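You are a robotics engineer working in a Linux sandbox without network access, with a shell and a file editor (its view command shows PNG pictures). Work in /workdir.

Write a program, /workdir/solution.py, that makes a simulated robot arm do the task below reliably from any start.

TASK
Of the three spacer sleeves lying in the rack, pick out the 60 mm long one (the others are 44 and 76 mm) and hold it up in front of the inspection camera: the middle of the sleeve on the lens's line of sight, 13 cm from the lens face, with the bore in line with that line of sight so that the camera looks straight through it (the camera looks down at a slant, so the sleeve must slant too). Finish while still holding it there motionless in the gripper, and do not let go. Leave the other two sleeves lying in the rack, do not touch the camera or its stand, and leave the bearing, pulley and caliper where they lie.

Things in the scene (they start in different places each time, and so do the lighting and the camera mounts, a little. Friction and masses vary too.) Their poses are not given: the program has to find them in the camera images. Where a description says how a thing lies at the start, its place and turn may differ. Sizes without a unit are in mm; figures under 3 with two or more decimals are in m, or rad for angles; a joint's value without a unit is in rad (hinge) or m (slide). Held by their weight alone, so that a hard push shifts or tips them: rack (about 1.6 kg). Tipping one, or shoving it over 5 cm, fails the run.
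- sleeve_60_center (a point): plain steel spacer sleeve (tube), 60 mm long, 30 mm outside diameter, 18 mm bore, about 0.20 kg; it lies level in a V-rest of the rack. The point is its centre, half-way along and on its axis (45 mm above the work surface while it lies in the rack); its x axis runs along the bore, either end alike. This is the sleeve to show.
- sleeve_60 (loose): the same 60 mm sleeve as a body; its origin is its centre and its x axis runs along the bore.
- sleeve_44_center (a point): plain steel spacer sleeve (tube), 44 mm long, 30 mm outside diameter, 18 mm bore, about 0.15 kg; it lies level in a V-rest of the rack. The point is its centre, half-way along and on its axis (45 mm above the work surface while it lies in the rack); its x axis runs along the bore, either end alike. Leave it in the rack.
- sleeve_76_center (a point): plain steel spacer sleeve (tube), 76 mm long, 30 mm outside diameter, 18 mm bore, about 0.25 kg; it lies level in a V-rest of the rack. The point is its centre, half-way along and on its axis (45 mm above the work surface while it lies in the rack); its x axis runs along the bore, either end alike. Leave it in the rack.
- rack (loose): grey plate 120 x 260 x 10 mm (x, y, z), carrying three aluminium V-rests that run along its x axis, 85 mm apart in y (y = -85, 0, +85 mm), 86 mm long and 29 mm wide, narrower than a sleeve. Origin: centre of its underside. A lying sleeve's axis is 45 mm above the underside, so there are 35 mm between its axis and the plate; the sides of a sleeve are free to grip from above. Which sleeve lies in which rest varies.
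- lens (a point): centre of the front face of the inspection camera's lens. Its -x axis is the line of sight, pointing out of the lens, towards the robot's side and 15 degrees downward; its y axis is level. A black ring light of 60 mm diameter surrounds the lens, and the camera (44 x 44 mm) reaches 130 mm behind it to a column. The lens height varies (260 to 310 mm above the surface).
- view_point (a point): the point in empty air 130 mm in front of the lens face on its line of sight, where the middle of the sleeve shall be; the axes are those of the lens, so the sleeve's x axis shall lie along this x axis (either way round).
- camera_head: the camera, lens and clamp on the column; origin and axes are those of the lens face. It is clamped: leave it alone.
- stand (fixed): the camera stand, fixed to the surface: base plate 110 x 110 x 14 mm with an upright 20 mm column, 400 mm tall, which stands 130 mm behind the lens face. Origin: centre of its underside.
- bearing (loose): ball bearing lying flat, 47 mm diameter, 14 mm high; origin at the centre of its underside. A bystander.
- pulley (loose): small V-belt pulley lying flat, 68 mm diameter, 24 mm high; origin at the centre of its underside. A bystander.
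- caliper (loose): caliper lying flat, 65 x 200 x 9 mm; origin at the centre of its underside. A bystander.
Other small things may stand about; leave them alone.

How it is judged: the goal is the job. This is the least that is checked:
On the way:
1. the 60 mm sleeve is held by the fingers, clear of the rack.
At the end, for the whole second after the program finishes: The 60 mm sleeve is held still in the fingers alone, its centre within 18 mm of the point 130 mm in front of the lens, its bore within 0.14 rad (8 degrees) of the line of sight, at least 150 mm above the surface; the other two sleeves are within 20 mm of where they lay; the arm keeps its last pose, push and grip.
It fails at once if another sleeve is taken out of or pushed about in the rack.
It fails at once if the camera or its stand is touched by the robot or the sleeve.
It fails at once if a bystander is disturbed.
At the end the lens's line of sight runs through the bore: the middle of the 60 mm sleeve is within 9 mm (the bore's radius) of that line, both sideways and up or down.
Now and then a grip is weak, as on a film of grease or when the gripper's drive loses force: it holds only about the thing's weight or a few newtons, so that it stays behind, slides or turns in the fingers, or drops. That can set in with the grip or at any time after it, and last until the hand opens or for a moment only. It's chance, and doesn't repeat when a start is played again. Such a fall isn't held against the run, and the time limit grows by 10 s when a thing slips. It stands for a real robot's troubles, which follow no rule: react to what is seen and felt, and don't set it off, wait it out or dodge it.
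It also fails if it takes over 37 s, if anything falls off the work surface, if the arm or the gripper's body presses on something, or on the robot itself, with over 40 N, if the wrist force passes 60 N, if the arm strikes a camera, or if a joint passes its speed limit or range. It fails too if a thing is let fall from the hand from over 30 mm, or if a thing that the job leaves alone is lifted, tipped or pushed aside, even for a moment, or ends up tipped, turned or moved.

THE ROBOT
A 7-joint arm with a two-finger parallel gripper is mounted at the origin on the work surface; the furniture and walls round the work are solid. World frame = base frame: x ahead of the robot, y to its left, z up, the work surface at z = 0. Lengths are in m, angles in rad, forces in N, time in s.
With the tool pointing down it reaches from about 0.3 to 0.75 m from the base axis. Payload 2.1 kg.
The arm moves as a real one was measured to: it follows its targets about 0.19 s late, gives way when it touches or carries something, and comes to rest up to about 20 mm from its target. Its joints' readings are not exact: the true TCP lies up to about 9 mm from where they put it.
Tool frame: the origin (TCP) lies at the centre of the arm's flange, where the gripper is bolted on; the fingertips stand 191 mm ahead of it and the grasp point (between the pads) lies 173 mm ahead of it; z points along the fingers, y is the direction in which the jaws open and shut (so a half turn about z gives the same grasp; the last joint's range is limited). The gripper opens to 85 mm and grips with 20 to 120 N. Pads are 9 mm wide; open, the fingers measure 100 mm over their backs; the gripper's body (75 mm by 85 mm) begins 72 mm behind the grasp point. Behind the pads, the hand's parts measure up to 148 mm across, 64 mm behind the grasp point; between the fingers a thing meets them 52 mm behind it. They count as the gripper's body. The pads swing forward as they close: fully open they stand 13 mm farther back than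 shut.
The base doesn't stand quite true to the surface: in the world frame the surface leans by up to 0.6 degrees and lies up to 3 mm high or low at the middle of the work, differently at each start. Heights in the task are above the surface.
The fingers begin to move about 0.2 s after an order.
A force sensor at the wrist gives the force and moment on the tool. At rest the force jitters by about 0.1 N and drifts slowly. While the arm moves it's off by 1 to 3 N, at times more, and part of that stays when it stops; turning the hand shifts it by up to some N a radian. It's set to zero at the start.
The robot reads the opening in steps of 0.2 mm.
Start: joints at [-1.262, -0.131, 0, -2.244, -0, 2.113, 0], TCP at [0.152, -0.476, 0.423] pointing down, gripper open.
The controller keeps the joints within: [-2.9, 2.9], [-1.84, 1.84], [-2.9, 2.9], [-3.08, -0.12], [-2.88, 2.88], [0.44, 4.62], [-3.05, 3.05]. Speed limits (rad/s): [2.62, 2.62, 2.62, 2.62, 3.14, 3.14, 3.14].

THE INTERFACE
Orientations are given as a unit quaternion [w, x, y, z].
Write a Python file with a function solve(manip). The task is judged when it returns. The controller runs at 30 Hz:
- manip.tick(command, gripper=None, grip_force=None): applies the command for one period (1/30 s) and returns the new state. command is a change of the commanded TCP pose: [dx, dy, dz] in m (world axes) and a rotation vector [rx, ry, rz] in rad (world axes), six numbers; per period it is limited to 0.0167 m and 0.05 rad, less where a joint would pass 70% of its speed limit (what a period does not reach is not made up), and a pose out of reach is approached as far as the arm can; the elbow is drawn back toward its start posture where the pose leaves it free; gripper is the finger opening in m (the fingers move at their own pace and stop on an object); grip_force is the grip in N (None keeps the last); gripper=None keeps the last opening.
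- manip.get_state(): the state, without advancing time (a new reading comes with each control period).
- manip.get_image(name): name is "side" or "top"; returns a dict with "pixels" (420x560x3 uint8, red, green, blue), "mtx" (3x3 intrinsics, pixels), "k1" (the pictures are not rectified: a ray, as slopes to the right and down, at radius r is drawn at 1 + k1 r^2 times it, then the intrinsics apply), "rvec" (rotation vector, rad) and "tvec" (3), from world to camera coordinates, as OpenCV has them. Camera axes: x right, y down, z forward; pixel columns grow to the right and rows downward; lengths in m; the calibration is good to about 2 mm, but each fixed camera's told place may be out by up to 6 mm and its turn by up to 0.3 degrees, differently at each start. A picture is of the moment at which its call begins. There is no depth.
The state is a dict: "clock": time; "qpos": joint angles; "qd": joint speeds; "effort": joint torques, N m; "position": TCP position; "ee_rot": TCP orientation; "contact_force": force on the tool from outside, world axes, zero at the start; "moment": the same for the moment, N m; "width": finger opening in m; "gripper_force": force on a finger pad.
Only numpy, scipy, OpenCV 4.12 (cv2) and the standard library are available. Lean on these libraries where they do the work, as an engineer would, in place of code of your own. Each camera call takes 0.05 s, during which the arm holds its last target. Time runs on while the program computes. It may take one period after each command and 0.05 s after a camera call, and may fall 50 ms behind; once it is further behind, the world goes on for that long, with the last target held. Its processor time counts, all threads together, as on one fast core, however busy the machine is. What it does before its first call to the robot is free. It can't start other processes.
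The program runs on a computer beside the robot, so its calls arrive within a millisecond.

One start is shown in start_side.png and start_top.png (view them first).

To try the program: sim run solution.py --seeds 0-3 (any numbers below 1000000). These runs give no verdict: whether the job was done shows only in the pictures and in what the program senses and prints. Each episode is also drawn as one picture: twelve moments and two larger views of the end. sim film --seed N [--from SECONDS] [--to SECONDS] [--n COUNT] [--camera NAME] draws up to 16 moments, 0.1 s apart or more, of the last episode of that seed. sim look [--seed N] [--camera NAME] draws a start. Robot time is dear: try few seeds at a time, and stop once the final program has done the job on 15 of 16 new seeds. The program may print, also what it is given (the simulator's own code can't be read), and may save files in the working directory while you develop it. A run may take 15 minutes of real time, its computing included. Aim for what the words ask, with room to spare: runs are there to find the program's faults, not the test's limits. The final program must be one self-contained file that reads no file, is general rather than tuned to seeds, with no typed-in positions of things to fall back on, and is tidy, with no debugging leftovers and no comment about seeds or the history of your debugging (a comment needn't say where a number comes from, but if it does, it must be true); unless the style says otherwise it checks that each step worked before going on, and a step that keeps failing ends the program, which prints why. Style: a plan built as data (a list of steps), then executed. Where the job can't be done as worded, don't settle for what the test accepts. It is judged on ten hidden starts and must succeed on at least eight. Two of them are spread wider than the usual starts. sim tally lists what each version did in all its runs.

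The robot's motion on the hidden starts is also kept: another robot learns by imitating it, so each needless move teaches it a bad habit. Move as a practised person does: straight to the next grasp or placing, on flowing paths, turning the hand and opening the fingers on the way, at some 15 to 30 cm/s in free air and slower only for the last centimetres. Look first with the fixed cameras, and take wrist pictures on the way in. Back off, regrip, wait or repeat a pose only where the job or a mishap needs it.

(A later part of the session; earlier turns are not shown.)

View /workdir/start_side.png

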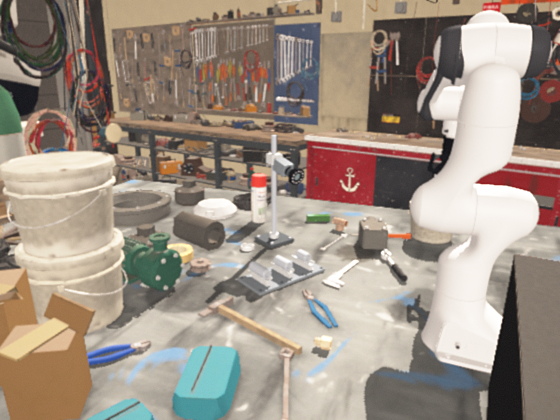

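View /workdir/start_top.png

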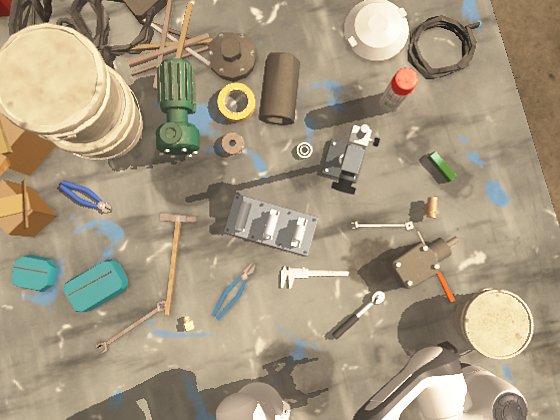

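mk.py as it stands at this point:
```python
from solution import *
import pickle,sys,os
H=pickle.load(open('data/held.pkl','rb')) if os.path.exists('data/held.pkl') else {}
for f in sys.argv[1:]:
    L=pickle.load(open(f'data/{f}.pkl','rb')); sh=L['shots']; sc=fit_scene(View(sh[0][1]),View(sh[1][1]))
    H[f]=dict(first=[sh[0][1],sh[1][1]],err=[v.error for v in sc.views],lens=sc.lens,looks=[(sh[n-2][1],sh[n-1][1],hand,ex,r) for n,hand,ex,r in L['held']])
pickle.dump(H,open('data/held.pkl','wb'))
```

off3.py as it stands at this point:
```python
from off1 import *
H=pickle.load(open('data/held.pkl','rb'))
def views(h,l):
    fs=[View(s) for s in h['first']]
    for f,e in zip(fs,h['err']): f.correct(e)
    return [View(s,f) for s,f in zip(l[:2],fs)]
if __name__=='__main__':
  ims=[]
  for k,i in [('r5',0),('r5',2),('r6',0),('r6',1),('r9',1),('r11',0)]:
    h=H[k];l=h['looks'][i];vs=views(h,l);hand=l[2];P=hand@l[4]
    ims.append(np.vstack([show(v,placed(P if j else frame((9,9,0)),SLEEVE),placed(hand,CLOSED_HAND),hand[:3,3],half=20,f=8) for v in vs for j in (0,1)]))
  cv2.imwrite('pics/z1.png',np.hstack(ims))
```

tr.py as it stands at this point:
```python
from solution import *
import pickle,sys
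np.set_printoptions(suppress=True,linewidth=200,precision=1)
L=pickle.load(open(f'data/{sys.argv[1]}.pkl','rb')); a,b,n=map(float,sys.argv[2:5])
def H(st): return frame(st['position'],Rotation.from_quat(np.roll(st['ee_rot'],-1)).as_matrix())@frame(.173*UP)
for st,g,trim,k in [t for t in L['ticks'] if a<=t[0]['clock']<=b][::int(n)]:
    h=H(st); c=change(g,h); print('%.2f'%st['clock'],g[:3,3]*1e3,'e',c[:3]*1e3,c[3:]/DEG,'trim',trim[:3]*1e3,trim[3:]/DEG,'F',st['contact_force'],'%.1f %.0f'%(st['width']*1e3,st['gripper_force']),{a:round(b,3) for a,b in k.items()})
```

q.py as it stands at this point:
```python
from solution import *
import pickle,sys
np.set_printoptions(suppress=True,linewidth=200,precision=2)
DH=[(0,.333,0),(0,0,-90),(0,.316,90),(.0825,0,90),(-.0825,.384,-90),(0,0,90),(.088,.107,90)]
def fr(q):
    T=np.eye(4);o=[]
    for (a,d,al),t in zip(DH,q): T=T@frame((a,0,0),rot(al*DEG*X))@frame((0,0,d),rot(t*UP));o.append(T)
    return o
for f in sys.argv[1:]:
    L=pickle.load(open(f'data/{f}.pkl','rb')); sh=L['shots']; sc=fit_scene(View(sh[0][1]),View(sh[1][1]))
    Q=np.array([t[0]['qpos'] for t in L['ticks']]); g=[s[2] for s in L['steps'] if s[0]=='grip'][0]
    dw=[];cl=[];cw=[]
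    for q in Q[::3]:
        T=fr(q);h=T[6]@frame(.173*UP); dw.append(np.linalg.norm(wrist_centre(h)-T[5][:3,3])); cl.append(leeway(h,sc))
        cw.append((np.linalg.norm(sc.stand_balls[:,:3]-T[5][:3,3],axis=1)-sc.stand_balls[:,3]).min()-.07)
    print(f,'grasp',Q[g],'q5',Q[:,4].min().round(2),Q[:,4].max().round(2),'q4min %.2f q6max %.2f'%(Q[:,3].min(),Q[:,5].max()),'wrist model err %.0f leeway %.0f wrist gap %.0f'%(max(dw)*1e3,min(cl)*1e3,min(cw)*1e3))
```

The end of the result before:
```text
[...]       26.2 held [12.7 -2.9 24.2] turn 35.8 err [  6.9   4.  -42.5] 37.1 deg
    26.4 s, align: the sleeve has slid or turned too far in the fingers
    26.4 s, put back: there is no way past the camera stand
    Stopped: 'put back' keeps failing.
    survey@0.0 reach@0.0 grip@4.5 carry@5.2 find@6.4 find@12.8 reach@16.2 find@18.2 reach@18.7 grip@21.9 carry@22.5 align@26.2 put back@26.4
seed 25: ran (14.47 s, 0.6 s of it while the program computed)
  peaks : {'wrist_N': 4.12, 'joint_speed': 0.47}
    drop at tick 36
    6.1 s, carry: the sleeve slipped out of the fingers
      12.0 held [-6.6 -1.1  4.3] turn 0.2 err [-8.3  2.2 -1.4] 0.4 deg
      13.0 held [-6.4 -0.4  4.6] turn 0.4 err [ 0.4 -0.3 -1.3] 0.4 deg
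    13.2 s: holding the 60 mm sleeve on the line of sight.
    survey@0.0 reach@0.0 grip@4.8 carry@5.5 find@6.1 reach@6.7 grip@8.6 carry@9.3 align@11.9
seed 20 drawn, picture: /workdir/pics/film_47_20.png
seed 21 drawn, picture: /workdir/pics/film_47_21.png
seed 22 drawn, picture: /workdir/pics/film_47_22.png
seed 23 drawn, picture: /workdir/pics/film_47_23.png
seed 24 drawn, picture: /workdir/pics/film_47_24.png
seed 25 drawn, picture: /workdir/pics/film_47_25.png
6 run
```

```bash
cd /workdir; python mk.py d21 d22 d23 d24 d25; cat > off6.py <<'E'
from off3 import *
ims=[]
for k,i in [('r0',0),('r7',0),('d22',1),('d23',0),('d23',2),('d24',0)]:
    h=H[k];l=h['looks'][i];vs=views(h,l);hand=l[2];P=hand@measure_held(vs,hand,h['looks'][0][3]); col=[]
    for v in vs:
        col.append(show(v,placed(P,SLEEVE),placed(hand,CLOSED_HAND),hand[:3,3],half=26,f=6))
        e=steel_evidence(v); v.image=np.dstack([e*127+128]*3); col.append(show(v,placed(P,SLEEVE),[],hand[:3,3],half=26,f=6))
    ims.append(np.vstack(col))
cv2.imwrite('pics/z1.png',np.hstack(ims))
E
python off6.py
```

View /workdir/pics/z1.png

View /workdir/pics/film_47_20.png

View /workdir/pics/film_47_23.png

View /workdir/pics/film_47_24.png

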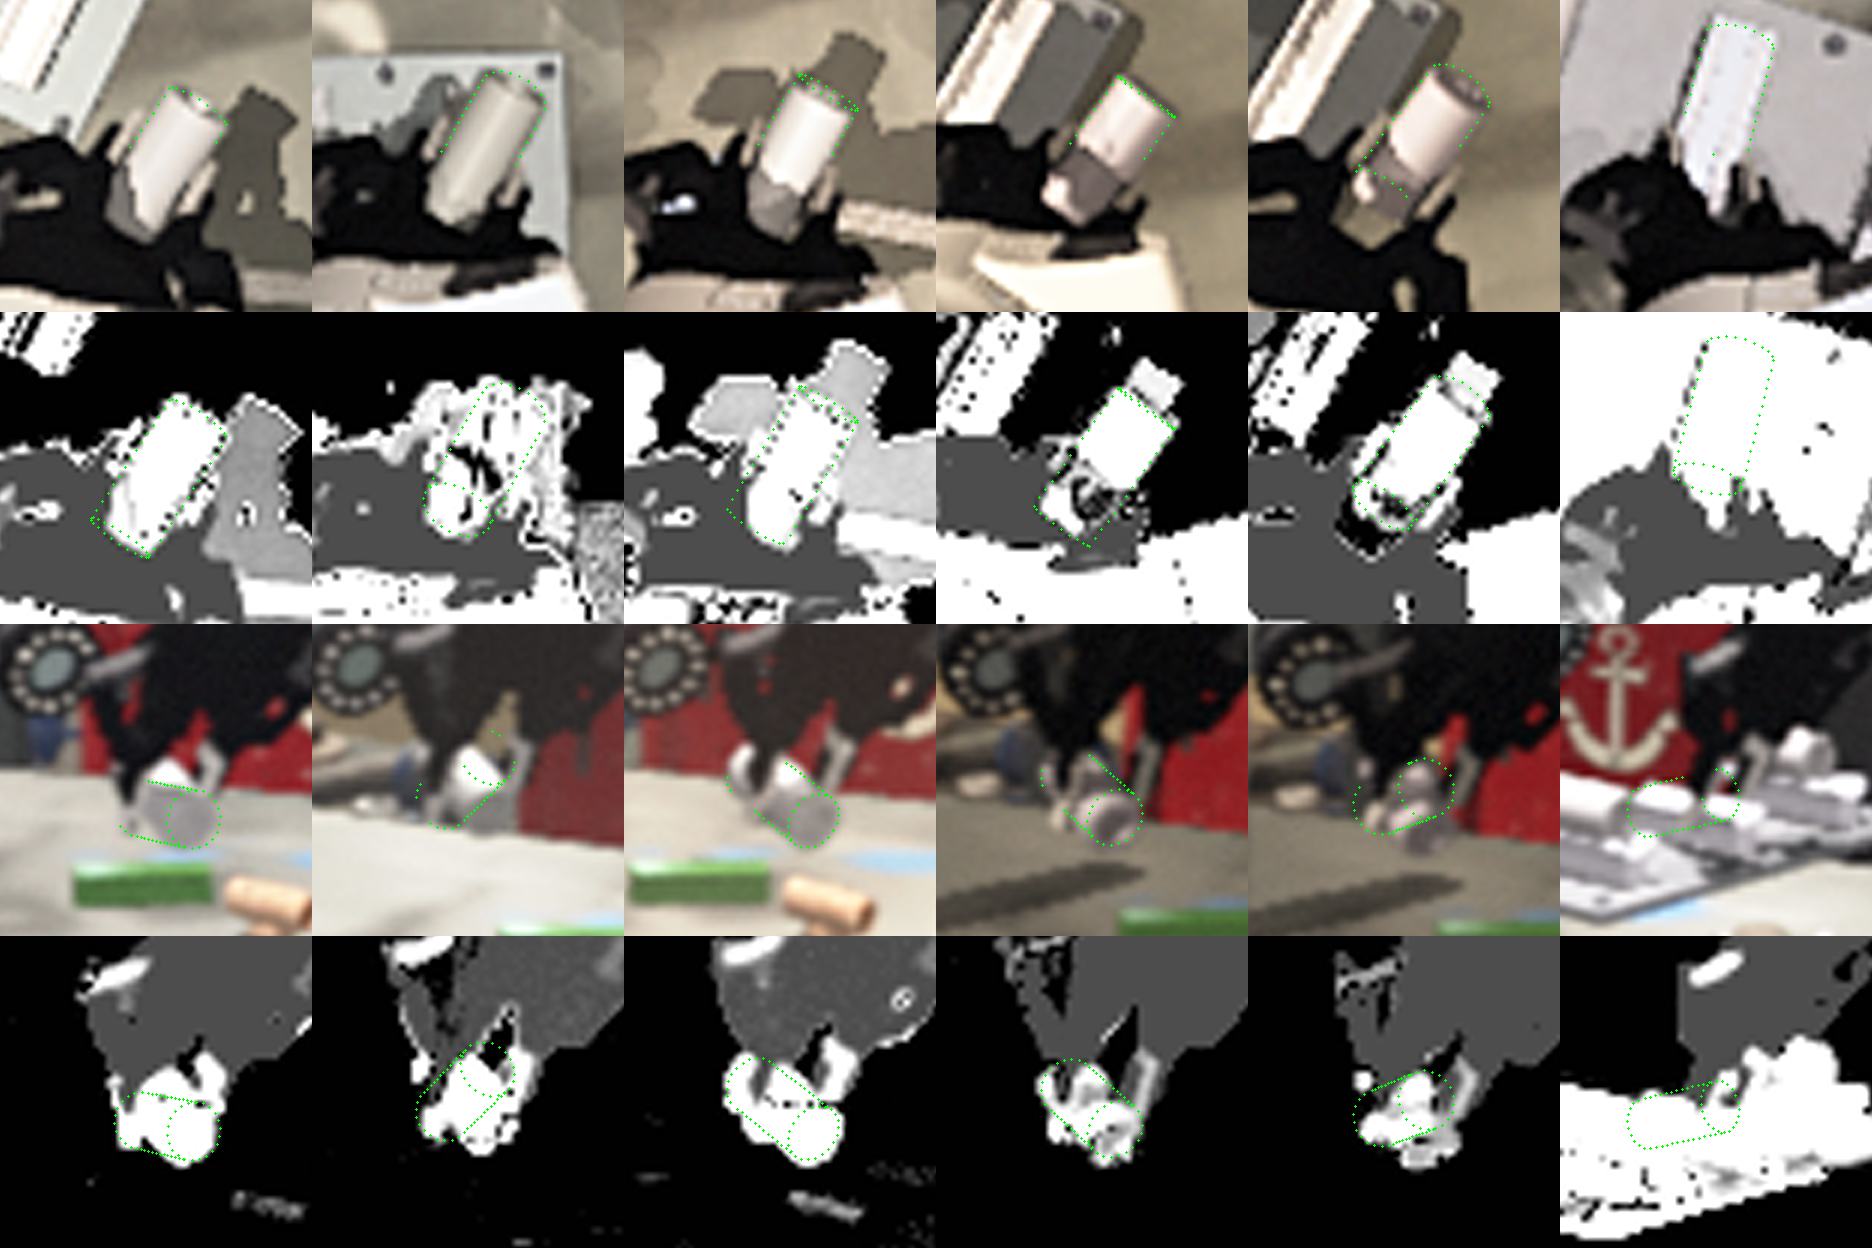

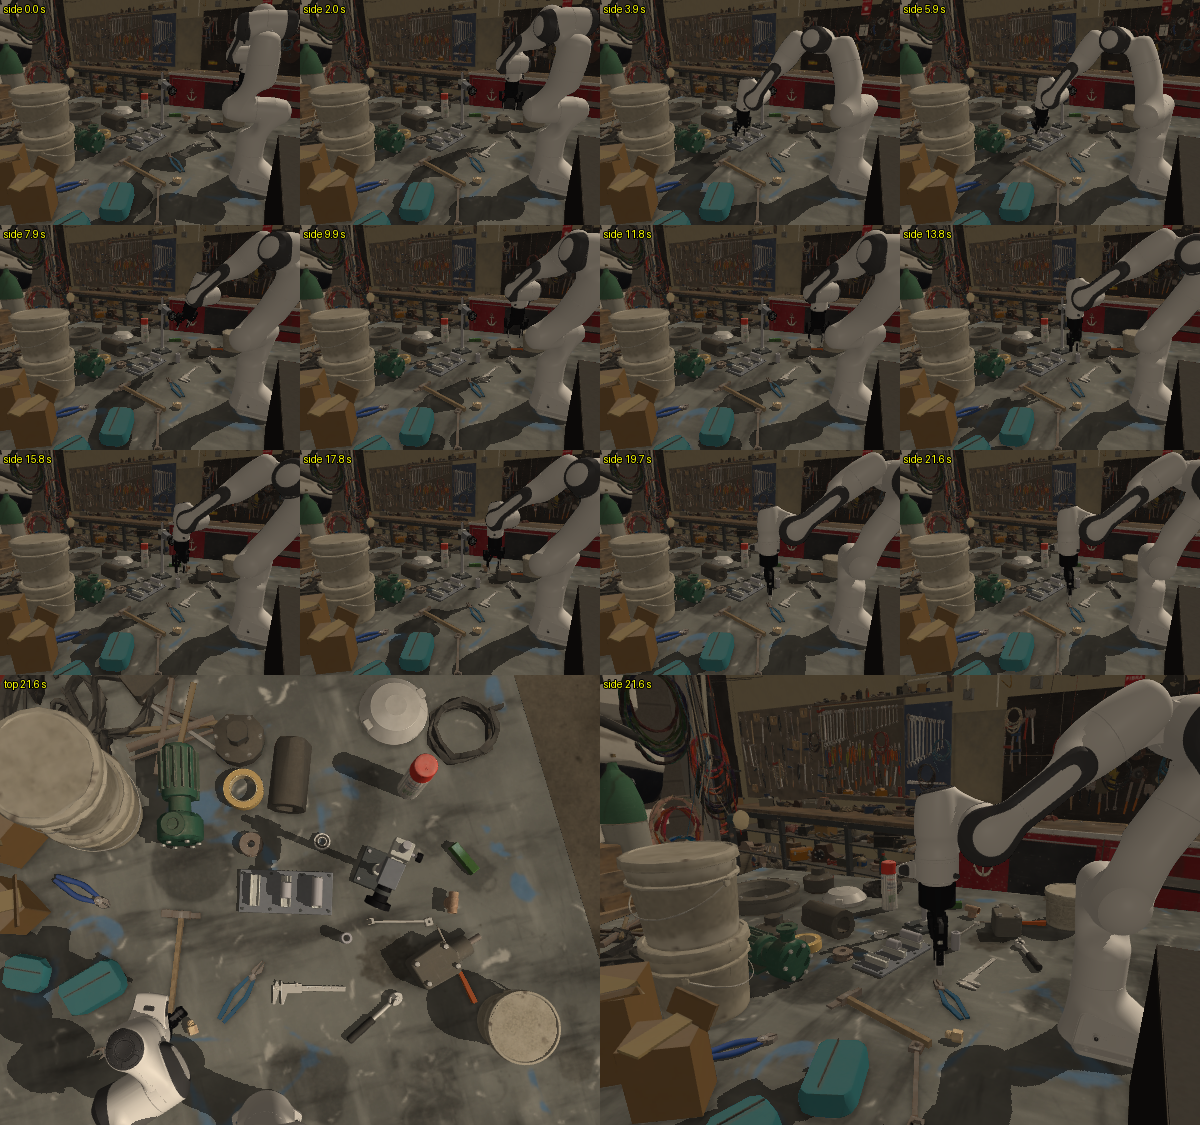

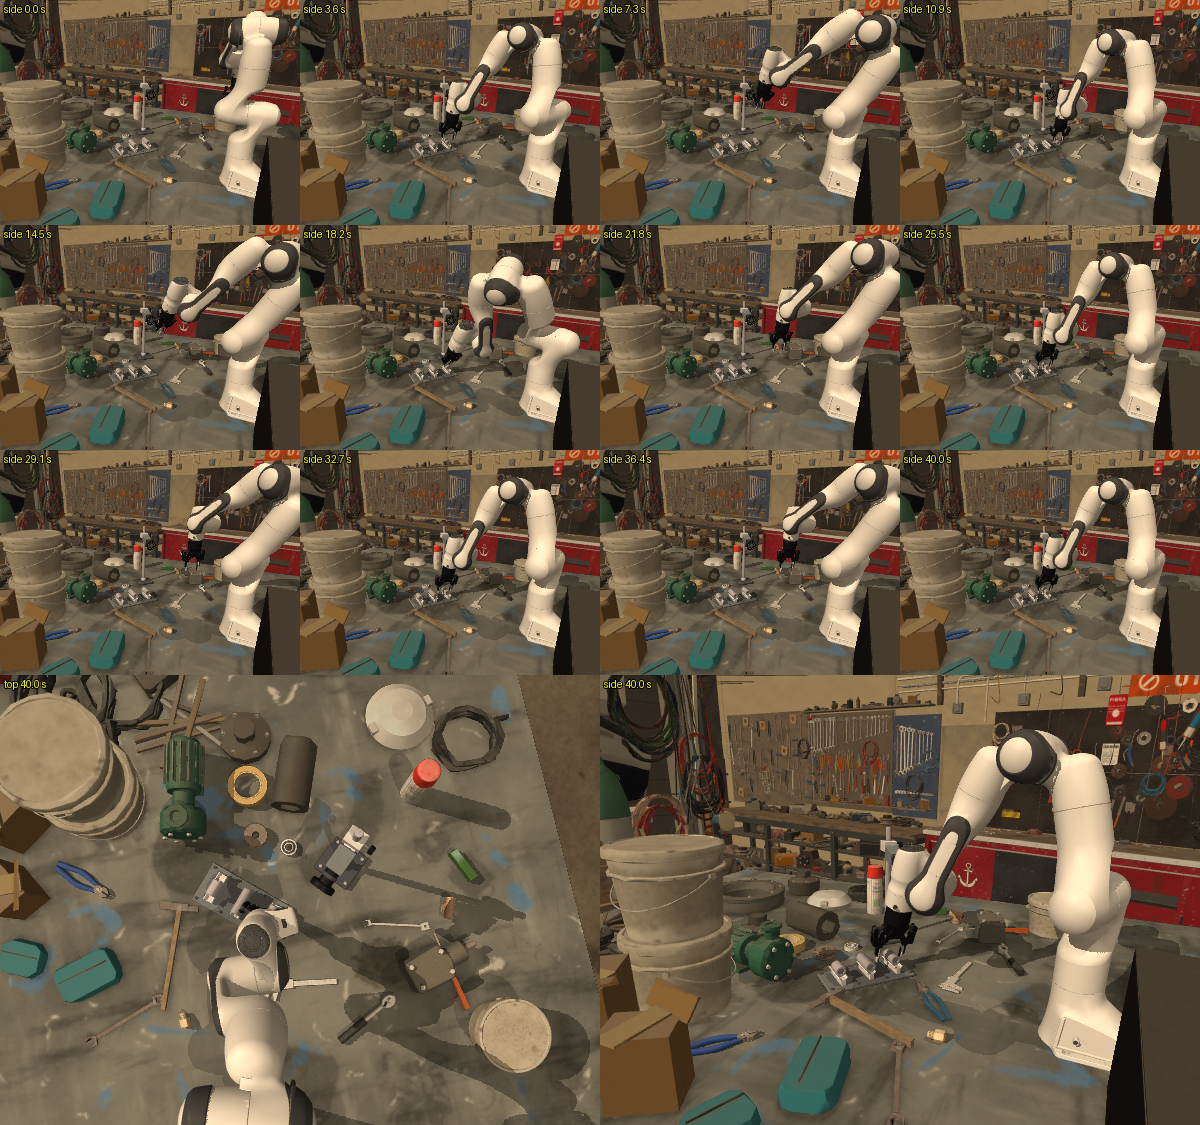

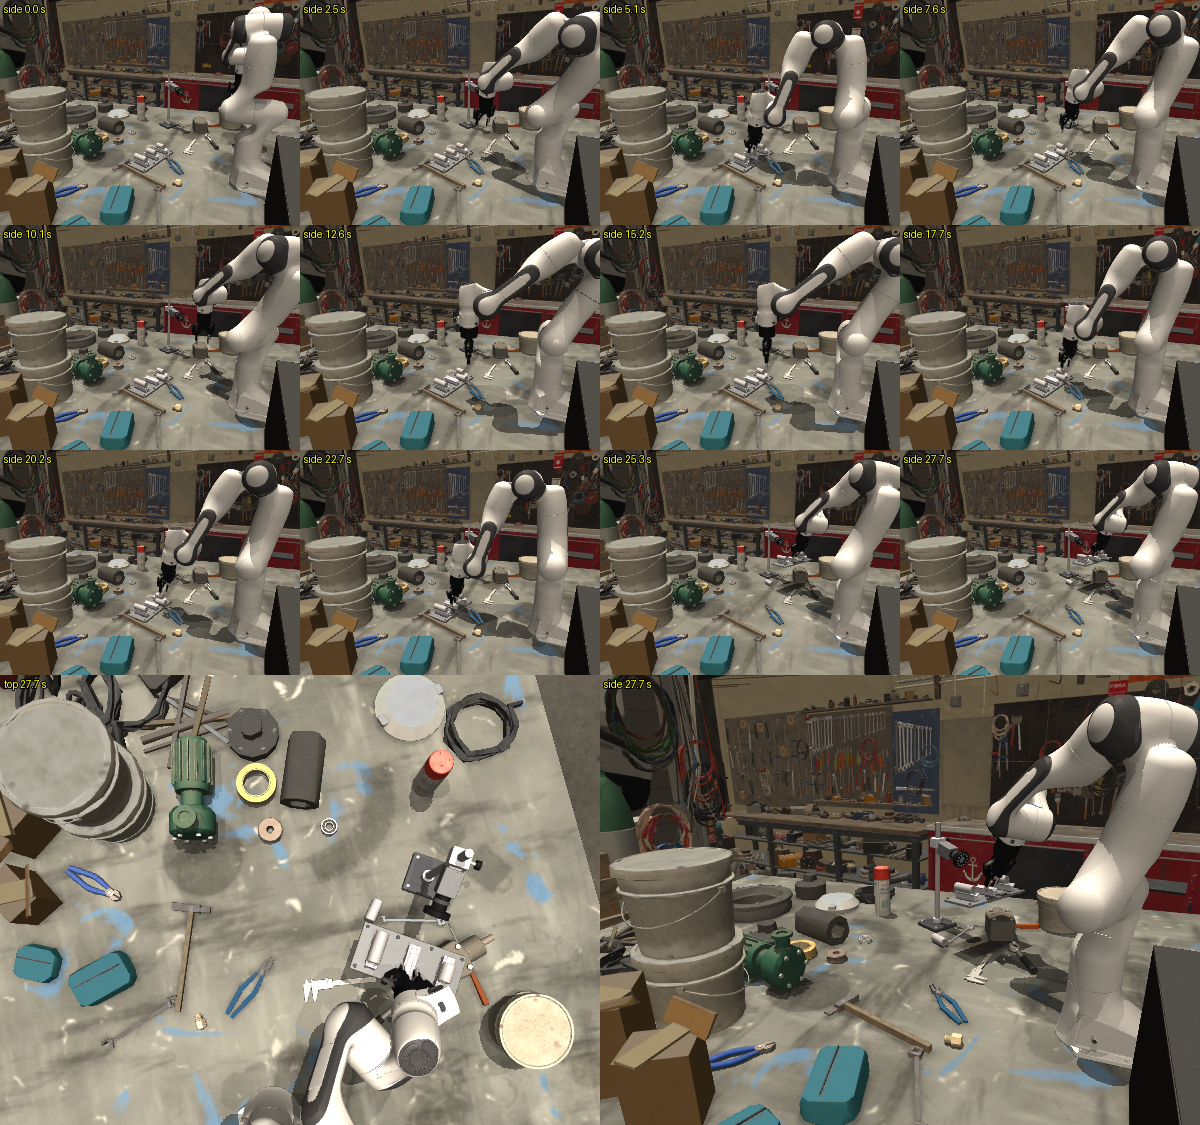

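```bash
cd /workdir; cat > off7.py <<'E'
from off3 import *
np.set_printoptions(precision=2)
H.pop('d24')
def edge_score(fit):
    s=[]
    for o in fit.outlines():
        t=sample(o.view.tensor,o.pixels[None],cv2.INTER_LINEAR)[0]; t2=sample(edge_tensor(o.view.novel),o.pixels[None],cv2.INTER_LINEAR)[0]
        s.append(np.minimum(edge_strength(t,*o.normal.T),edge_strength(t2,*o.normal.T)))
    return [x.sum() for x in s],[len(x) for x in s]
turns=np.arange(-90,90,15)*DEG
centres=np.mgrid[-30:31:2,-12:13:2,-20:25:2].reshape(3,-1).T*MM
angle=np.linspace(0,2*np.pi,16,endpoint=False)
rims=np.array([(x,30*np.cos(a),30*np.sin(a)) for x in(-60,60) for a in angle])*MM/2
corners=np.array(list(product((-1,1),repeat=3)),float)
def work(a):
    k,j=a;h=H[k];l=h['looks'][j];vs=views(h,l);hand=l[2];ex=h['looks'][0][3]
    ih=lambda p:frame(p[:3],rot(p[4]*UP)@rot(p[3]*Y)@ex[:3,:3]); b=lambda p:placed(hand@ih(p),SLEEVE)
    scores=np.zeros((len(turns),len(centres)))
    for view in vs:
        middle=view.project(hand[:3,3]); ev=steel_evidence(view)
        for s in placed(hand,[box((0,sd*19,-10),(16,12,64)) for sd in(-1,1)]): cv2.fillConvexPoly(ev,cv2.convexHull(np.int32(np.rint(view.project(apply(s.shape,corners))))),0)
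        evidence=cv2.getRectSubPix(ev,(101,101),tuple(middle)); pixels=view.project(apply(hand,centres))-middle+50
        for score,turn in zip(scores,turns):
            hull=view.project(apply(hand@ih((0,0,0,turn,0)),rims))-middle+22.5
            mask=cv2.fillConvexPoly(np.zeros((180,180),np.float32),cv2.convexHull(np.int32(4*hull)),1)
            score+=sample(cv2.filter2D(evidence,-1,cv2.resize(mask,(45,45),interpolation=cv2.INTER_AREA)),pixels[None],cv2.INTER_LINEAR)[0]
    out=[]
    for t,sc in zip(turns,scores):
        f=Fit(b,[*centres[sc.argmax()],t,0],[.005]*3+[1*DEG,DEG],vs,placed(hand,CLOSED_HAND)).refine(4,3,3)
        e,n=edge_score(f); out.append([sc.max(),f.support,*e,*n,*f.value[:3]*1e3])
    return out
from multiprocessing import Pool
keys=[(k,j) for k,h in H.items() for j in range(min(len(h['looks']),4))]
O=np.array(Pool(4).map(work,keys)); pickle.dump((keys,O),open('data/O.pkl','wb'))
for name,S_ in dict(region=O[...,0]/100,support=O[...,1],sum=(O[...,2]+O[...,3])/30,mean=(O[...,2]+O[...,3])/(O[...,4]+O[...,5]),means=O[...,2]/O[...,4]/2+O[...,3]/O[...,5]/2,side=O[...,3]/O[...,5]).items():
    m=S_[:,6]-np.delete(S_,[5,6,7],1).max(1); m2=S_[:,6]-S_[:,[5,7]].max(1)
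    print(name,'at0 %.2f min %.2f'%(S_[:,6].mean(),S_[:,6].min()),'margin far mean %.2f'%m.mean(),np.sort(m)[:6],[keys[i][0] for i in np.argsort(m)[:4]],'near %.2f'%m2.mean(),np.sort(m2)[:4])
E
OMP_NUM_THREADS=1 python off7.py
```

```text
multiprocessing.pool.RemoteTraceback: 
"""
Traceback (most recent call last):
  File "/workdir/off7.py", line 30, in work
    e,n=edge_score(f); out.append([sc.max(),f.support,*e,*n,*f.value[:3]*1e3])
        ~~~~~~~~~~^^^
  File "/workdir/off7.py", line 7, in edge_score
    t=sample(o.view.tensor,o.pixels[None],cv2.INTER_LINEAR)[0]; t2=sample(edge_tensor(o.view.novel),o.pixels[None],cv2.INTER_LINEAR)[0]
      ~~~~~~^^^^^^^^^^^^^^^^^^^^^^^^^^^^^^^^^^^^^^^^^^^^^^^
  File "/workdir/solution.py", line 179, in sample
    return cv2.remap(image, pixels.astype(np.float32), None, how, borderMode=cv2.BORDER_REPLICATE)
           ~~~~~~~~~^^^^^^^^^^^^^^^^^^^^^^^^^^^^^^^^^^^^^^^^^^^^^^^^^^^^^^^^^^^^^^^^^^^^^^^^^^^^^^
cv2.error: OpenCV(4.12.0) /io/opencv/modules/imgproc/src/imgwarp.cpp:1703: error: (-215:Assertion failed) !_map1.empty() in function 'remap'

"""

The above exception was the direct cause of the following exception:

Traceback (most recent call last):
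  File "/workdir/off7.py", line 34, in <module>
    O=np.array(Pool(4).map(work,keys)); pickle.dump((keys,O),open('data/O.pkl','wb'))
               ~~~~~~~~~~~^^^^^^^^^^^
cv2.error: OpenCV(4.12.0) /io/opencv/modules/imgproc/src/imgwarp.cpp:1703: error: (-215:Assertion failed) !_map1.empty() in function 'remap'
```

```bash
cd /workdir; sed -i 's/^    for o in fit.outlines():/&\n        if not len(o.pixels): s.append(np.zeros(5)); continue/' off7.py; OMP_NUM_THREADS=1 python off7.py; python tr.py d23 16 26 8 | cut -c1-170;  python tr.py d24 21.8 23.6 2 | cut -c1-170; python q.py d23 d22 d24 d25
```

```text
region at0 2.57 min 1.79 margin far mean 0.21 [0.09 0.09 0.1  0.11 0.11 0.11] ['d23', 'd25', 'd23', 'r7'] near 0.08 [-0.03 -0.03  0.03  0.03]
support at0 0.67 min 0.41 margin far mean 0.09 [-0.25 -0.21 -0.15 -0.14 -0.12 -0.11] ['r8', 'r8', 'r5', 'd23'] near 0.08 [-0.27 -0.2  -0.14 -0.12]
sum at0 1.16 min 0.92 margin far mean 0.18 [-0.29 -0.27 -0.26 -0.22 -0.16  0.05] ['d23', 'r2', 'd23', 'd23'] near 0.12 [0.   0.02 0.03 0.05]
mean at0 0.44 min 0.36 margin far mean -0.02 [-0.14 -0.11 -0.11 -0.1  -0.08 -0.07] ['d23', 'd23', 'r4', 'r4'] near 0.03 [0.   0.01 0.01 0.01]
means at0 0.44 min 0.37 margin far mean -0.02 [-0.1  -0.1  -0.1  -0.09 -0.09 -0.08] ['r10', 'r4', 'r4', 'r13'] near 0.02 [-0.04 -0.03 -0.02 -0.01]
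side at0 0.45 min 0.28 margin far mean 0.02 [-0.16 -0.15 -0.13 -0.1  -0.1  -0.1 ] ['r5', 'r5', 'r10', 'r13'] near 0.05 [-0.02  0.01  0.01  0.02]
16.12 [475.1 -71.8 272.7] e [-0.1 -0.2  0. ] [-0.1 -0.   0. ] trim [11.  -1.9  9.2] [-0.5 -1.6 -0.5] F [-1.5  2.6 -1.7] 25.8 75 {}
16.39 [474.9 -60.4 252.8] e [ 0.9 -9.9 18.2] [-0.2 -0.2 -0.3] trim [10.  -1.5  7.9] [-0.5 -1.5 -0.5] F [-2.3  2.1 -1.4] 25.8 75 {}
16.66 [474.5 -31.5 202.5] e [  3.8 -21.6  43.4] [-1.  -0.8 -1.5] trim [4.7 0.1 0.5] [-0.  -0.8 -0.3] F [-1.4  2.1 -1.4] 25.8 75 {}
16.93 [477.2   0.  139.2] e [ -5.  -20.   44.6] [-1.5 -0.6 -1.7] trim [ 3.4  0.6 -1. ] [ 0.4 -0.4 -0.2] F [-2.3  4.  -1.6] 25.8 75 {}
17.19 [498.8  -5.5  93.3] e [-26.8   6.3  40.2] [-0.   0.2 -0.7] trim [ 6.7  0.5 -4.7] [ 0.2 -0.4  0.1] F [-3.4  2.9 -2.2] 25.8 75 {}
17.46 [513.8 -13.7  69.2] e [-16.4   6.4  37. ] [ 0.6 -0.3 -0.3] trim [  6.8  -1.5 -13.6] [-0.3 -0.1  0.1] F [-1.5  1.8 -1.4] 25.8 75 {}
17.73 [519.6 -16.8  59.9] e [-12.8   0.3  15.5] [ 0.   0.1 -1.3] trim [ 10.7   0.2 -16.8] [-0.3 -0.1  0.9] F [-1.3  2.9 -2.1] 25.8 75 {}
17.99 [519.6 -16.8  59.9] e [-4.7 -1.8  4.4] [-0.5  0.1 -0.8] trim [ 15.2   1.4 -19.1] [ 0.2 -0.2  1.6] F [-1.8  3.1 -1.9] 25.8 75 {}
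18.26 [519.6 -16.8  59.9] e [ 0.3 -1.5  2.6] [-0.3 -0.1 -0.2] trim [ 14.8   2.7 -21. ] [ 0.5 -0.1  1.7] F [-2.   3.1 -1.4] 25.8 75 {}
18.52 [519.6 -16.8  59.9] e [ 1.9 -0.3  1.6] [-0.4 -0.2  0.1] trim [ 13.3   3.  -20.6] [0.8 0.1 1.7] F [-2.1  3.3 -1.6] 25.8 75 {}
18.79 [519.6 -16.8  59.9] e [ 3.5 -1.   1.7] [-0.6 -0.3  0.2] trim [ 13.    3.  -20.6] [0.8 0.1 1.6] F [-2.2  2.7  0.2] 34.3 0 {'gripper': 0.054}
20.08 [519.2 -16.6  60.6] e [ 7.1 -2.5  3.2] [-0.8 -0.7  0.3] trim [ 13.    3.  -20.6] [0.8 0.1 1.6] F [-2.3  2.8  0.1] 54.1 0 {}
20.35 [512.  -12.7  72.1] e [13.3 -4.9 -7.3] [-0.4 -0.7  0.4] trim [  5.2   5.3 -20.6] [1.4 0.8 1.3] F [-1.7  2.1 -0.6] 54.1 0 {}
20.62 [497.6  -4.9  95.3] e [18.7 -9.1 -9.6] [-0.7 -1.5  0.3] trim [ -1.3   6.5 -18.9] [1.3 1.4 0.8] F [-1.5  2.5 -0.2] 54.1 0 {}
20.88 [469.5 -16.5 121.5] e [28.4 10.2  2.7] [-2.8 -4.2  0.1] trim [ -4.7   5.2 -20.6] [1.6 1.9 0.7] F [-1.5  4.3  2. ] 54.1 0 {}
21.15 [432.  -54.5 140.5] e [37.8 31.1  6.3] [-4.5 -7.9  0.1] trim [ -7.6   0.7 -19.4] [1.6 2.4 0.6] F [-2.7  3.3  0. ] 54.1 0 {}
21.42 [ 386.5 -104.3  160.9] e [ 54.7  51.4 -13.6] [ -7.  -11.5   0.4] trim [-12.5  -6.7  -8.5] [1.8 3.  0.5] F [-1.8  3.3 -0.8] 54.1 0 {}
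21.68 [ 344.6 -150.3  179.8] e [ 49.9  44.  -24.8] [-6.7 -8.8  0.2] trim [-13.5  -8.4   1.9] [2.1 2.6 0.4] F [-2.8  1.3 -1. ] 54.1 0 {}
21.95 [ 316.3 -181.3  192.6] e [ 40.5  35.3 -13.6] [-4.7 -6.4 -0. ] trim [-14.6  -9.1   2.1] [2.3 3.  0.3] F [-1.7  1.1  0.2] 54.1 0 {}
22.22 [ 301.9 -197.   199. ] e [ 30.4  29.6 -10.9] [-3.  -4.6 -0.1] trim [-19.1 -16.    4.4] [2.7 3.7 0.2] F [-1.9  3.  -0.3] 54.1 0 {}
22.48 [ 299.7 -199.4  200. ] e [16.7 14.7 -5.8] [-2.1 -3.3 -0.2] trim [-26.1 -23.6   8. ] [3.7 4.7 0.4] F [-2.2  2.7 -0.1] 54.1 0 {}
22.85 [ 310.1 -190.7  197. ] e [ 1.6 -1.7  1.5] [-1.5 -2.9 -0.2] trim [-23.8 -22.1   8.8] [4.  4.5 0.4] F [-2.3  2.1 -0.1] 54.1 0 {'gripper': 0.066}
23.12 [ 346.5 -160.2  186.4] e [-24.5 -16.9  11.7] [-0.8 -2.   0.3] trim [-17.5 -18.2   4.7] [3.3 4.3 0.1] F [-2.9  0.2  0.6] 66.0 0 {'gripper': 0.066}
23.38 [ 401.  -114.4  170.5] e [-29.3 -22.2  16.5] [-1.7 -1.2 -0.1] trim [-10.6 -11.5  -0. ] [ 2.5  3.4 -0.3] F [-0.8  3.6  0.9] 66.0 0 {'gripper': 0.066}
23.65 [456.2 -68.1 154.4] e [-24.9 -15.2  13.8] [-2.3 -1.4 -0.4] trim [ -8.6 -10.3  -0.6] [ 2.1  2.8 -0.3] F [-2.5  3.6  0.1] 66.0 0 {'gripper': 0.066}
23.92 [505.9 -28.9 128.9] e [-20.3  -8.6  25. ] [-2.7 -2.9 -0.3] trim [-6.7 -9.1 -2.3] [ 1.8  2.6 -0.2] F [-1.6  2.2  0.1] 66.0 0 {'gripper': 0.066}
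24.18 [522.7 -23.4  85.1] e [ 4.9 18.6 37.7] [-3.2 -4.4  0.3] trim [ -7.2 -10.6  -5.1] [ 2.   2.7 -0.2] F [-0.3  3.7  1.7] 66.0 0 {'gripper': 0.066}
24.45 [528.2 -24.3  58.8] e [10.7 17.8 15.5] [-2.5 -3.7  0.1] trim [-10.4 -14.2  -3.1] [ 2.1  3.1 -0.2] F [-3.   3.7 -0.8] 66.0 0 {'gripper': 0.066}
24.72 [530.  -24.6  50.2] e [11.7 13.3  2.2] [-2.1 -3.  -0.1] trim [-15.3 -18.1  -0.7] [ 2.8  4.1 -0. ] F [-1.9  3.   0.3] 66.0 0 {'gripper': 0.066}
24.98 [530.  -24.6  50.2] e [12.2 10.8 -0. ] [-1.4 -2.7 -0.9] trim [-24.2 -24.   -0.8] [4.  4.4 0.6] F [-2.   3.1  0.8] 66.0 0 {'gripper': 0.066}
25.25 [530.  -24.6  50.2] e [11.   5.5 -0.8] [-1.1 -2.4 -0.4] trim [-23.9 -21.9  -0.4] [3.8 4.3 1.1] F [-1.9  2.8 -0. ] 66.0 0 {'gripper': 0.066}
25.52 [530.  -24.6  50.2] e [10.9  5.4 -1. ] [-0.9 -2.4 -0.2] trim [-23.8 -21.9   0.5] [3.8 4.3 1.2] F [-2.2  3.   0.5] 66.0 0 {'gripper': 0.066}
25.78 [530.  -24.6  50.2] e [11.1  7.2 -0.9] [-0.7 -2.4 -0. ] trim [-23.8 -21.9   0.5] [3.8 4.3 1.2] F [-2.4  2.9  0.6] 66.0 0 {'gripper': 0.066}
21.82 [455.4  73.5  44.9] e [ 2.3  0.  -2.7] [-0.   0.1 -0. ] trim [-1.8  1.2 10. ] [-0.1 -0.8 -0.4] F [ 0.8 -1.9 -0.3] 54.1 0 {'gripper': 0.054}
21.89 [455.4  73.5  44.9] e [ 2.4 -0.1 -2.6] [-0.   0.1 -0.1] trim [-2.3  1.3 10.5] [-0.1 -0.8 -0.4] F [ 0.6 -1.9 -0.2] 54.1 0 {'gripper': np.float64(0.052), 'grip_force'
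21.96 [455.4  73.5  44.9] e [ 2.5 -0.  -2.3] [-0.   0.1 -0. ] trim [-2.3  1.3 10.5] [-0.1 -0.8 -0.4] F [ 0.8 -2.2 -0.1] 54.1 0 {'gripper': np.float64(0.048), 'grip_force'
22.02 [455.4  73.5  44.9] e [ 2.8  0.1 -1.9] [-0.  0. -0.] trim [-2.3  1.3 10.5] [-0.1 -0.8 -0.4] F [ 0.6 -1.8 -0.2] 54.1 0 {'gripper': np.float64(0.044), 'grip_force': 2
22.09 [455.4  73.5  44.9] e [ 3.   0.3 -1.5] [-0. -0.  0.] trim [-2.3  1.3 10.5] [-0.1 -0.8 -0.4] F [ 0.7 -2.2 -0.3] 52.2 0 {'gripper': np.float64(0.04), 'grip_force': 25
22.16 [455.4  73.5  44.9] e [ 3.2  0.5 -1.2] [-0.  -0.1  0. ] trim [-2.3  1.3 10.5] [-0.1 -0.8 -0.4] F [ 0.8 -1.8 -0.2] 48.3 0 {'gripper': np.float64(0.036), 'grip_force'
22.23 [455.4  73.5  44.9] e [ 3.3  0.5 -1. ] [-0.  -0.1  0. ] trim [-2.3  1.3 10.5] [-0.1 -0.8 -0.4] F [ 0.7 -1.9 -0.1] 44.2 0 {'gripper': np.float64(0.032), 'grip_force'
22.29 [455.4  73.5  44.9] e [ 3.3  0.5 -0.9] [-0.  -0.1  0. ] trim [-2.3  1.3 10.5] [-0.1 -0.8 -0.4] F [ 0.9 -1.8 -0.1] 40.3 0 {'gripper': np.float64(0.028), 'grip_force'
22.36 [455.4  73.5  44.9] e [ 3.3  0.5 -0.9] [-0.  -0.1  0. ] trim [-2.3  1.3 10.5] [-0.1 -0.8 -0.4] F [ 0.8 -1.9 -0.1] 36.2 0 {'gripper': np.float64(0.024), 'grip_force'
22.43 [455.4  73.5  44.9] e [ 3.3  0.4 -1. ] [-0.1 -0.1  0. ] trim [-2.3  1.3 10.5] [-0.1 -0.8 -0.4] F [ 0.6 -1.9 -0.1] 32.3 0 {'gripper': np.float64(0.02), 'grip_force':
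22.49 [455.4  73.5  44.9] e [ 3.5 -1.2 -0.8] [-0.1 -0.1 -0.2] trim [-2.3  1.3 10.5] [-0.1 -0.8 -0.4] F [-0.8 -2.5  0.3] 28.4 2 {'gripper': np.float64(0.016), 'grip_force'
22.56 [455.3  73.5  45.6] e [ 3.7 -1.5 -1.3] [-0.1 -0.1 -0.2] trim [-2.3  1.3 10.5] [-0.1 -0.8 -0.4] F [ 0.7 -2.7 -0.9] 26.0 25 {'grip_force': 25}
22.62 [454.9  73.5  47.8] e [ 4.1 -1.5 -3.4] [-0.1 -0.1 -0.2] trim [-3.4  2.1  9.8] [-0.  -0.7 -0.3] F [ 1.1 -2.4 -0.7] 26.0 25 {'grip_force': 25}
22.69 [454.3  73.5  50.8] e [ 4.6 -1.5 -6.5] [-0.1 -0.1 -0.2] trim [-4.1  2.4 10. ] [-0.  -0.7 -0.3] F [ 1.3 -3.1 -1.1] 26.0 25 {'grip_force': 25}
22.76 [453.5  73.5  54.7] e [  5.4  -1.5 -10.3] [-0.1 -0.1 -0.2] trim [-4.8  2.7 10.6] [-0.  -0.7 -0.3] F [ 1.8 -2.9 -3.4] 26.0 25 {'grip_force': 25}
22.82 [452.6  73.6  59.5] e [  6.4  -1.5 -15. ] [-0.1 -0.2 -0.2] trim [-5.7  2.9 11.7] [ 0.  -0.6 -0.2] F [ 3.3 -3.1 -7. ] 26.0 25 {'grip_force': 25}
22.89 [451.5  73.6  65.1] e [  7.4  -1.5 -20.5] [-0.1 -0.2 -0.2] trim [-6.5  3.1 13.4] [ 0.  -0.6 -0.2] F [ 3.9 -3.  -9.9] 26.0 25 {'grip_force': 25}
22.96 [450.3  73.6  71.6] e [  7.6  -1.3 -26.9] [-0.1 -0.1 -0.2] trim [-7.2  3.1 15.6] [ 0.  -0.5 -0.1] F [  4.   -2.5 -12.9] 26.0 25 {'grip_force': 25}
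23.02 [448.9  73.7  79. ] e [  6.1  -1.1 -34.1] [-0.1  0.4 -0.5] trim [-7.2  3.1 18.5] [ 0.  -0.6 -0. ] F [  3.6  -1.2 -17.1] 25.8 26 {'grip_force': 25}
23.09 [447.3  73.7  87.2] e [  2.8  -0.8 -41.9] [-0.2  1.3 -0.7] trim [-6.   2.9 21.9] [ 0.1 -0.9  0.2] F [  1.7  -1.4 -20.1] 25.8 26 {'grip_force': 25}
23.16 [445.5  72.7  96.2] e [ -0.3   0.6 -48.5] [-0.3  2.1 -0.8] trim [-4.   2.6 25.3] [ 0.1 -1.3  0.3] F [  0.5  -1.5 -19.6] 23.0 70 {'grip_force': 70}
23.23 [443.7  66.7 104. ] e [ -1.7   6.9 -50.9] [-0.3  2.6 -0.7] trim [-2.1  2.4 27.9] [ 0.2 -1.6  0.5] F [  1.2  -1.  -21.5] 23.0 70 {'grip_force': 70}
23.29 [442.   58.1 110.7] e [ -1.6  15.2 -49.6] [-0.4  2.9 -0.4] trim [-0.9  2.  29.3] [ 0.2 -1.8  0.5] F [  1.8  -1.1 -23.5] 23.0 70 {'grip_force': 70}
23.36 [440.3  48.  116.8] e [ -1.6  23.5 -46.7] [-0.4  3.2 -0.1] trim [-0.2  1.2 29.7] [ 0.3 -2.   0.5] F [ -1.2  -0.1 -23.2] 23.0 71 {'grip_force': 70}
23.43 [438.7  36.7 122.5] e [ -2.1  31.2 -43.6] [-0.3  3.4  0.3] trim [ 0.7 -0.2 29.2] [ 0.3 -2.1  0.4] F [  0.2  -0.1 -23.1] 23.0 71 {'grip_force': 70}
23.49 [437.   24.3 128.1] e [ -0.9  37.4 -40.1] [-0.2  3.3  0.7] trim [ 1.2 -2.  27.8] [ 0.3 -2.1  0.4] F [ -0.6   1.  -22.4] 23.0 71 {'grip_force': 70}
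23.56 [435.2  10.9 133.6] e [  1.   41.6 -36.9] [-0.1  3.2  1. ] trim [ 0.9 -3.5 25.8] [ 0.3 -2.   0.3] F [  0.7   1.3 -21.6] 23.0 71 {'grip_force': 70}
d23 grasp [-0.31  0.24  0.23 -2.48 -0.31  2.91  0.7 ] q5 -0.92 0.2 q4min -2.90 q6max 3.48 wrist model err 65 leeway 48 wrist gap 125
d22 grasp [-0.33  0.29  0.2  -2.39 -0.23  2.85  0.26] q5 -0.29 0.14 q4min -3.02 q6max 3.14 wrist model err 20 leeway 15 wrist gap 100
d24 grasp [-0.17  0.13  0.28 -2.64 -0.39  2.94  0.56] q5 -0.51 0.27 q4min -2.88 q6max 3.11 wrist model err 33 leeway 63 wrist gap 264
d25 grasp [-0.08  0.17  0.36 -2.6  -0.45  2.93  0.97] q5 -0.47 0.41 q4min -2.92 q6max 2.95 wrist model err 30 leeway 46 wrist gap 274
```

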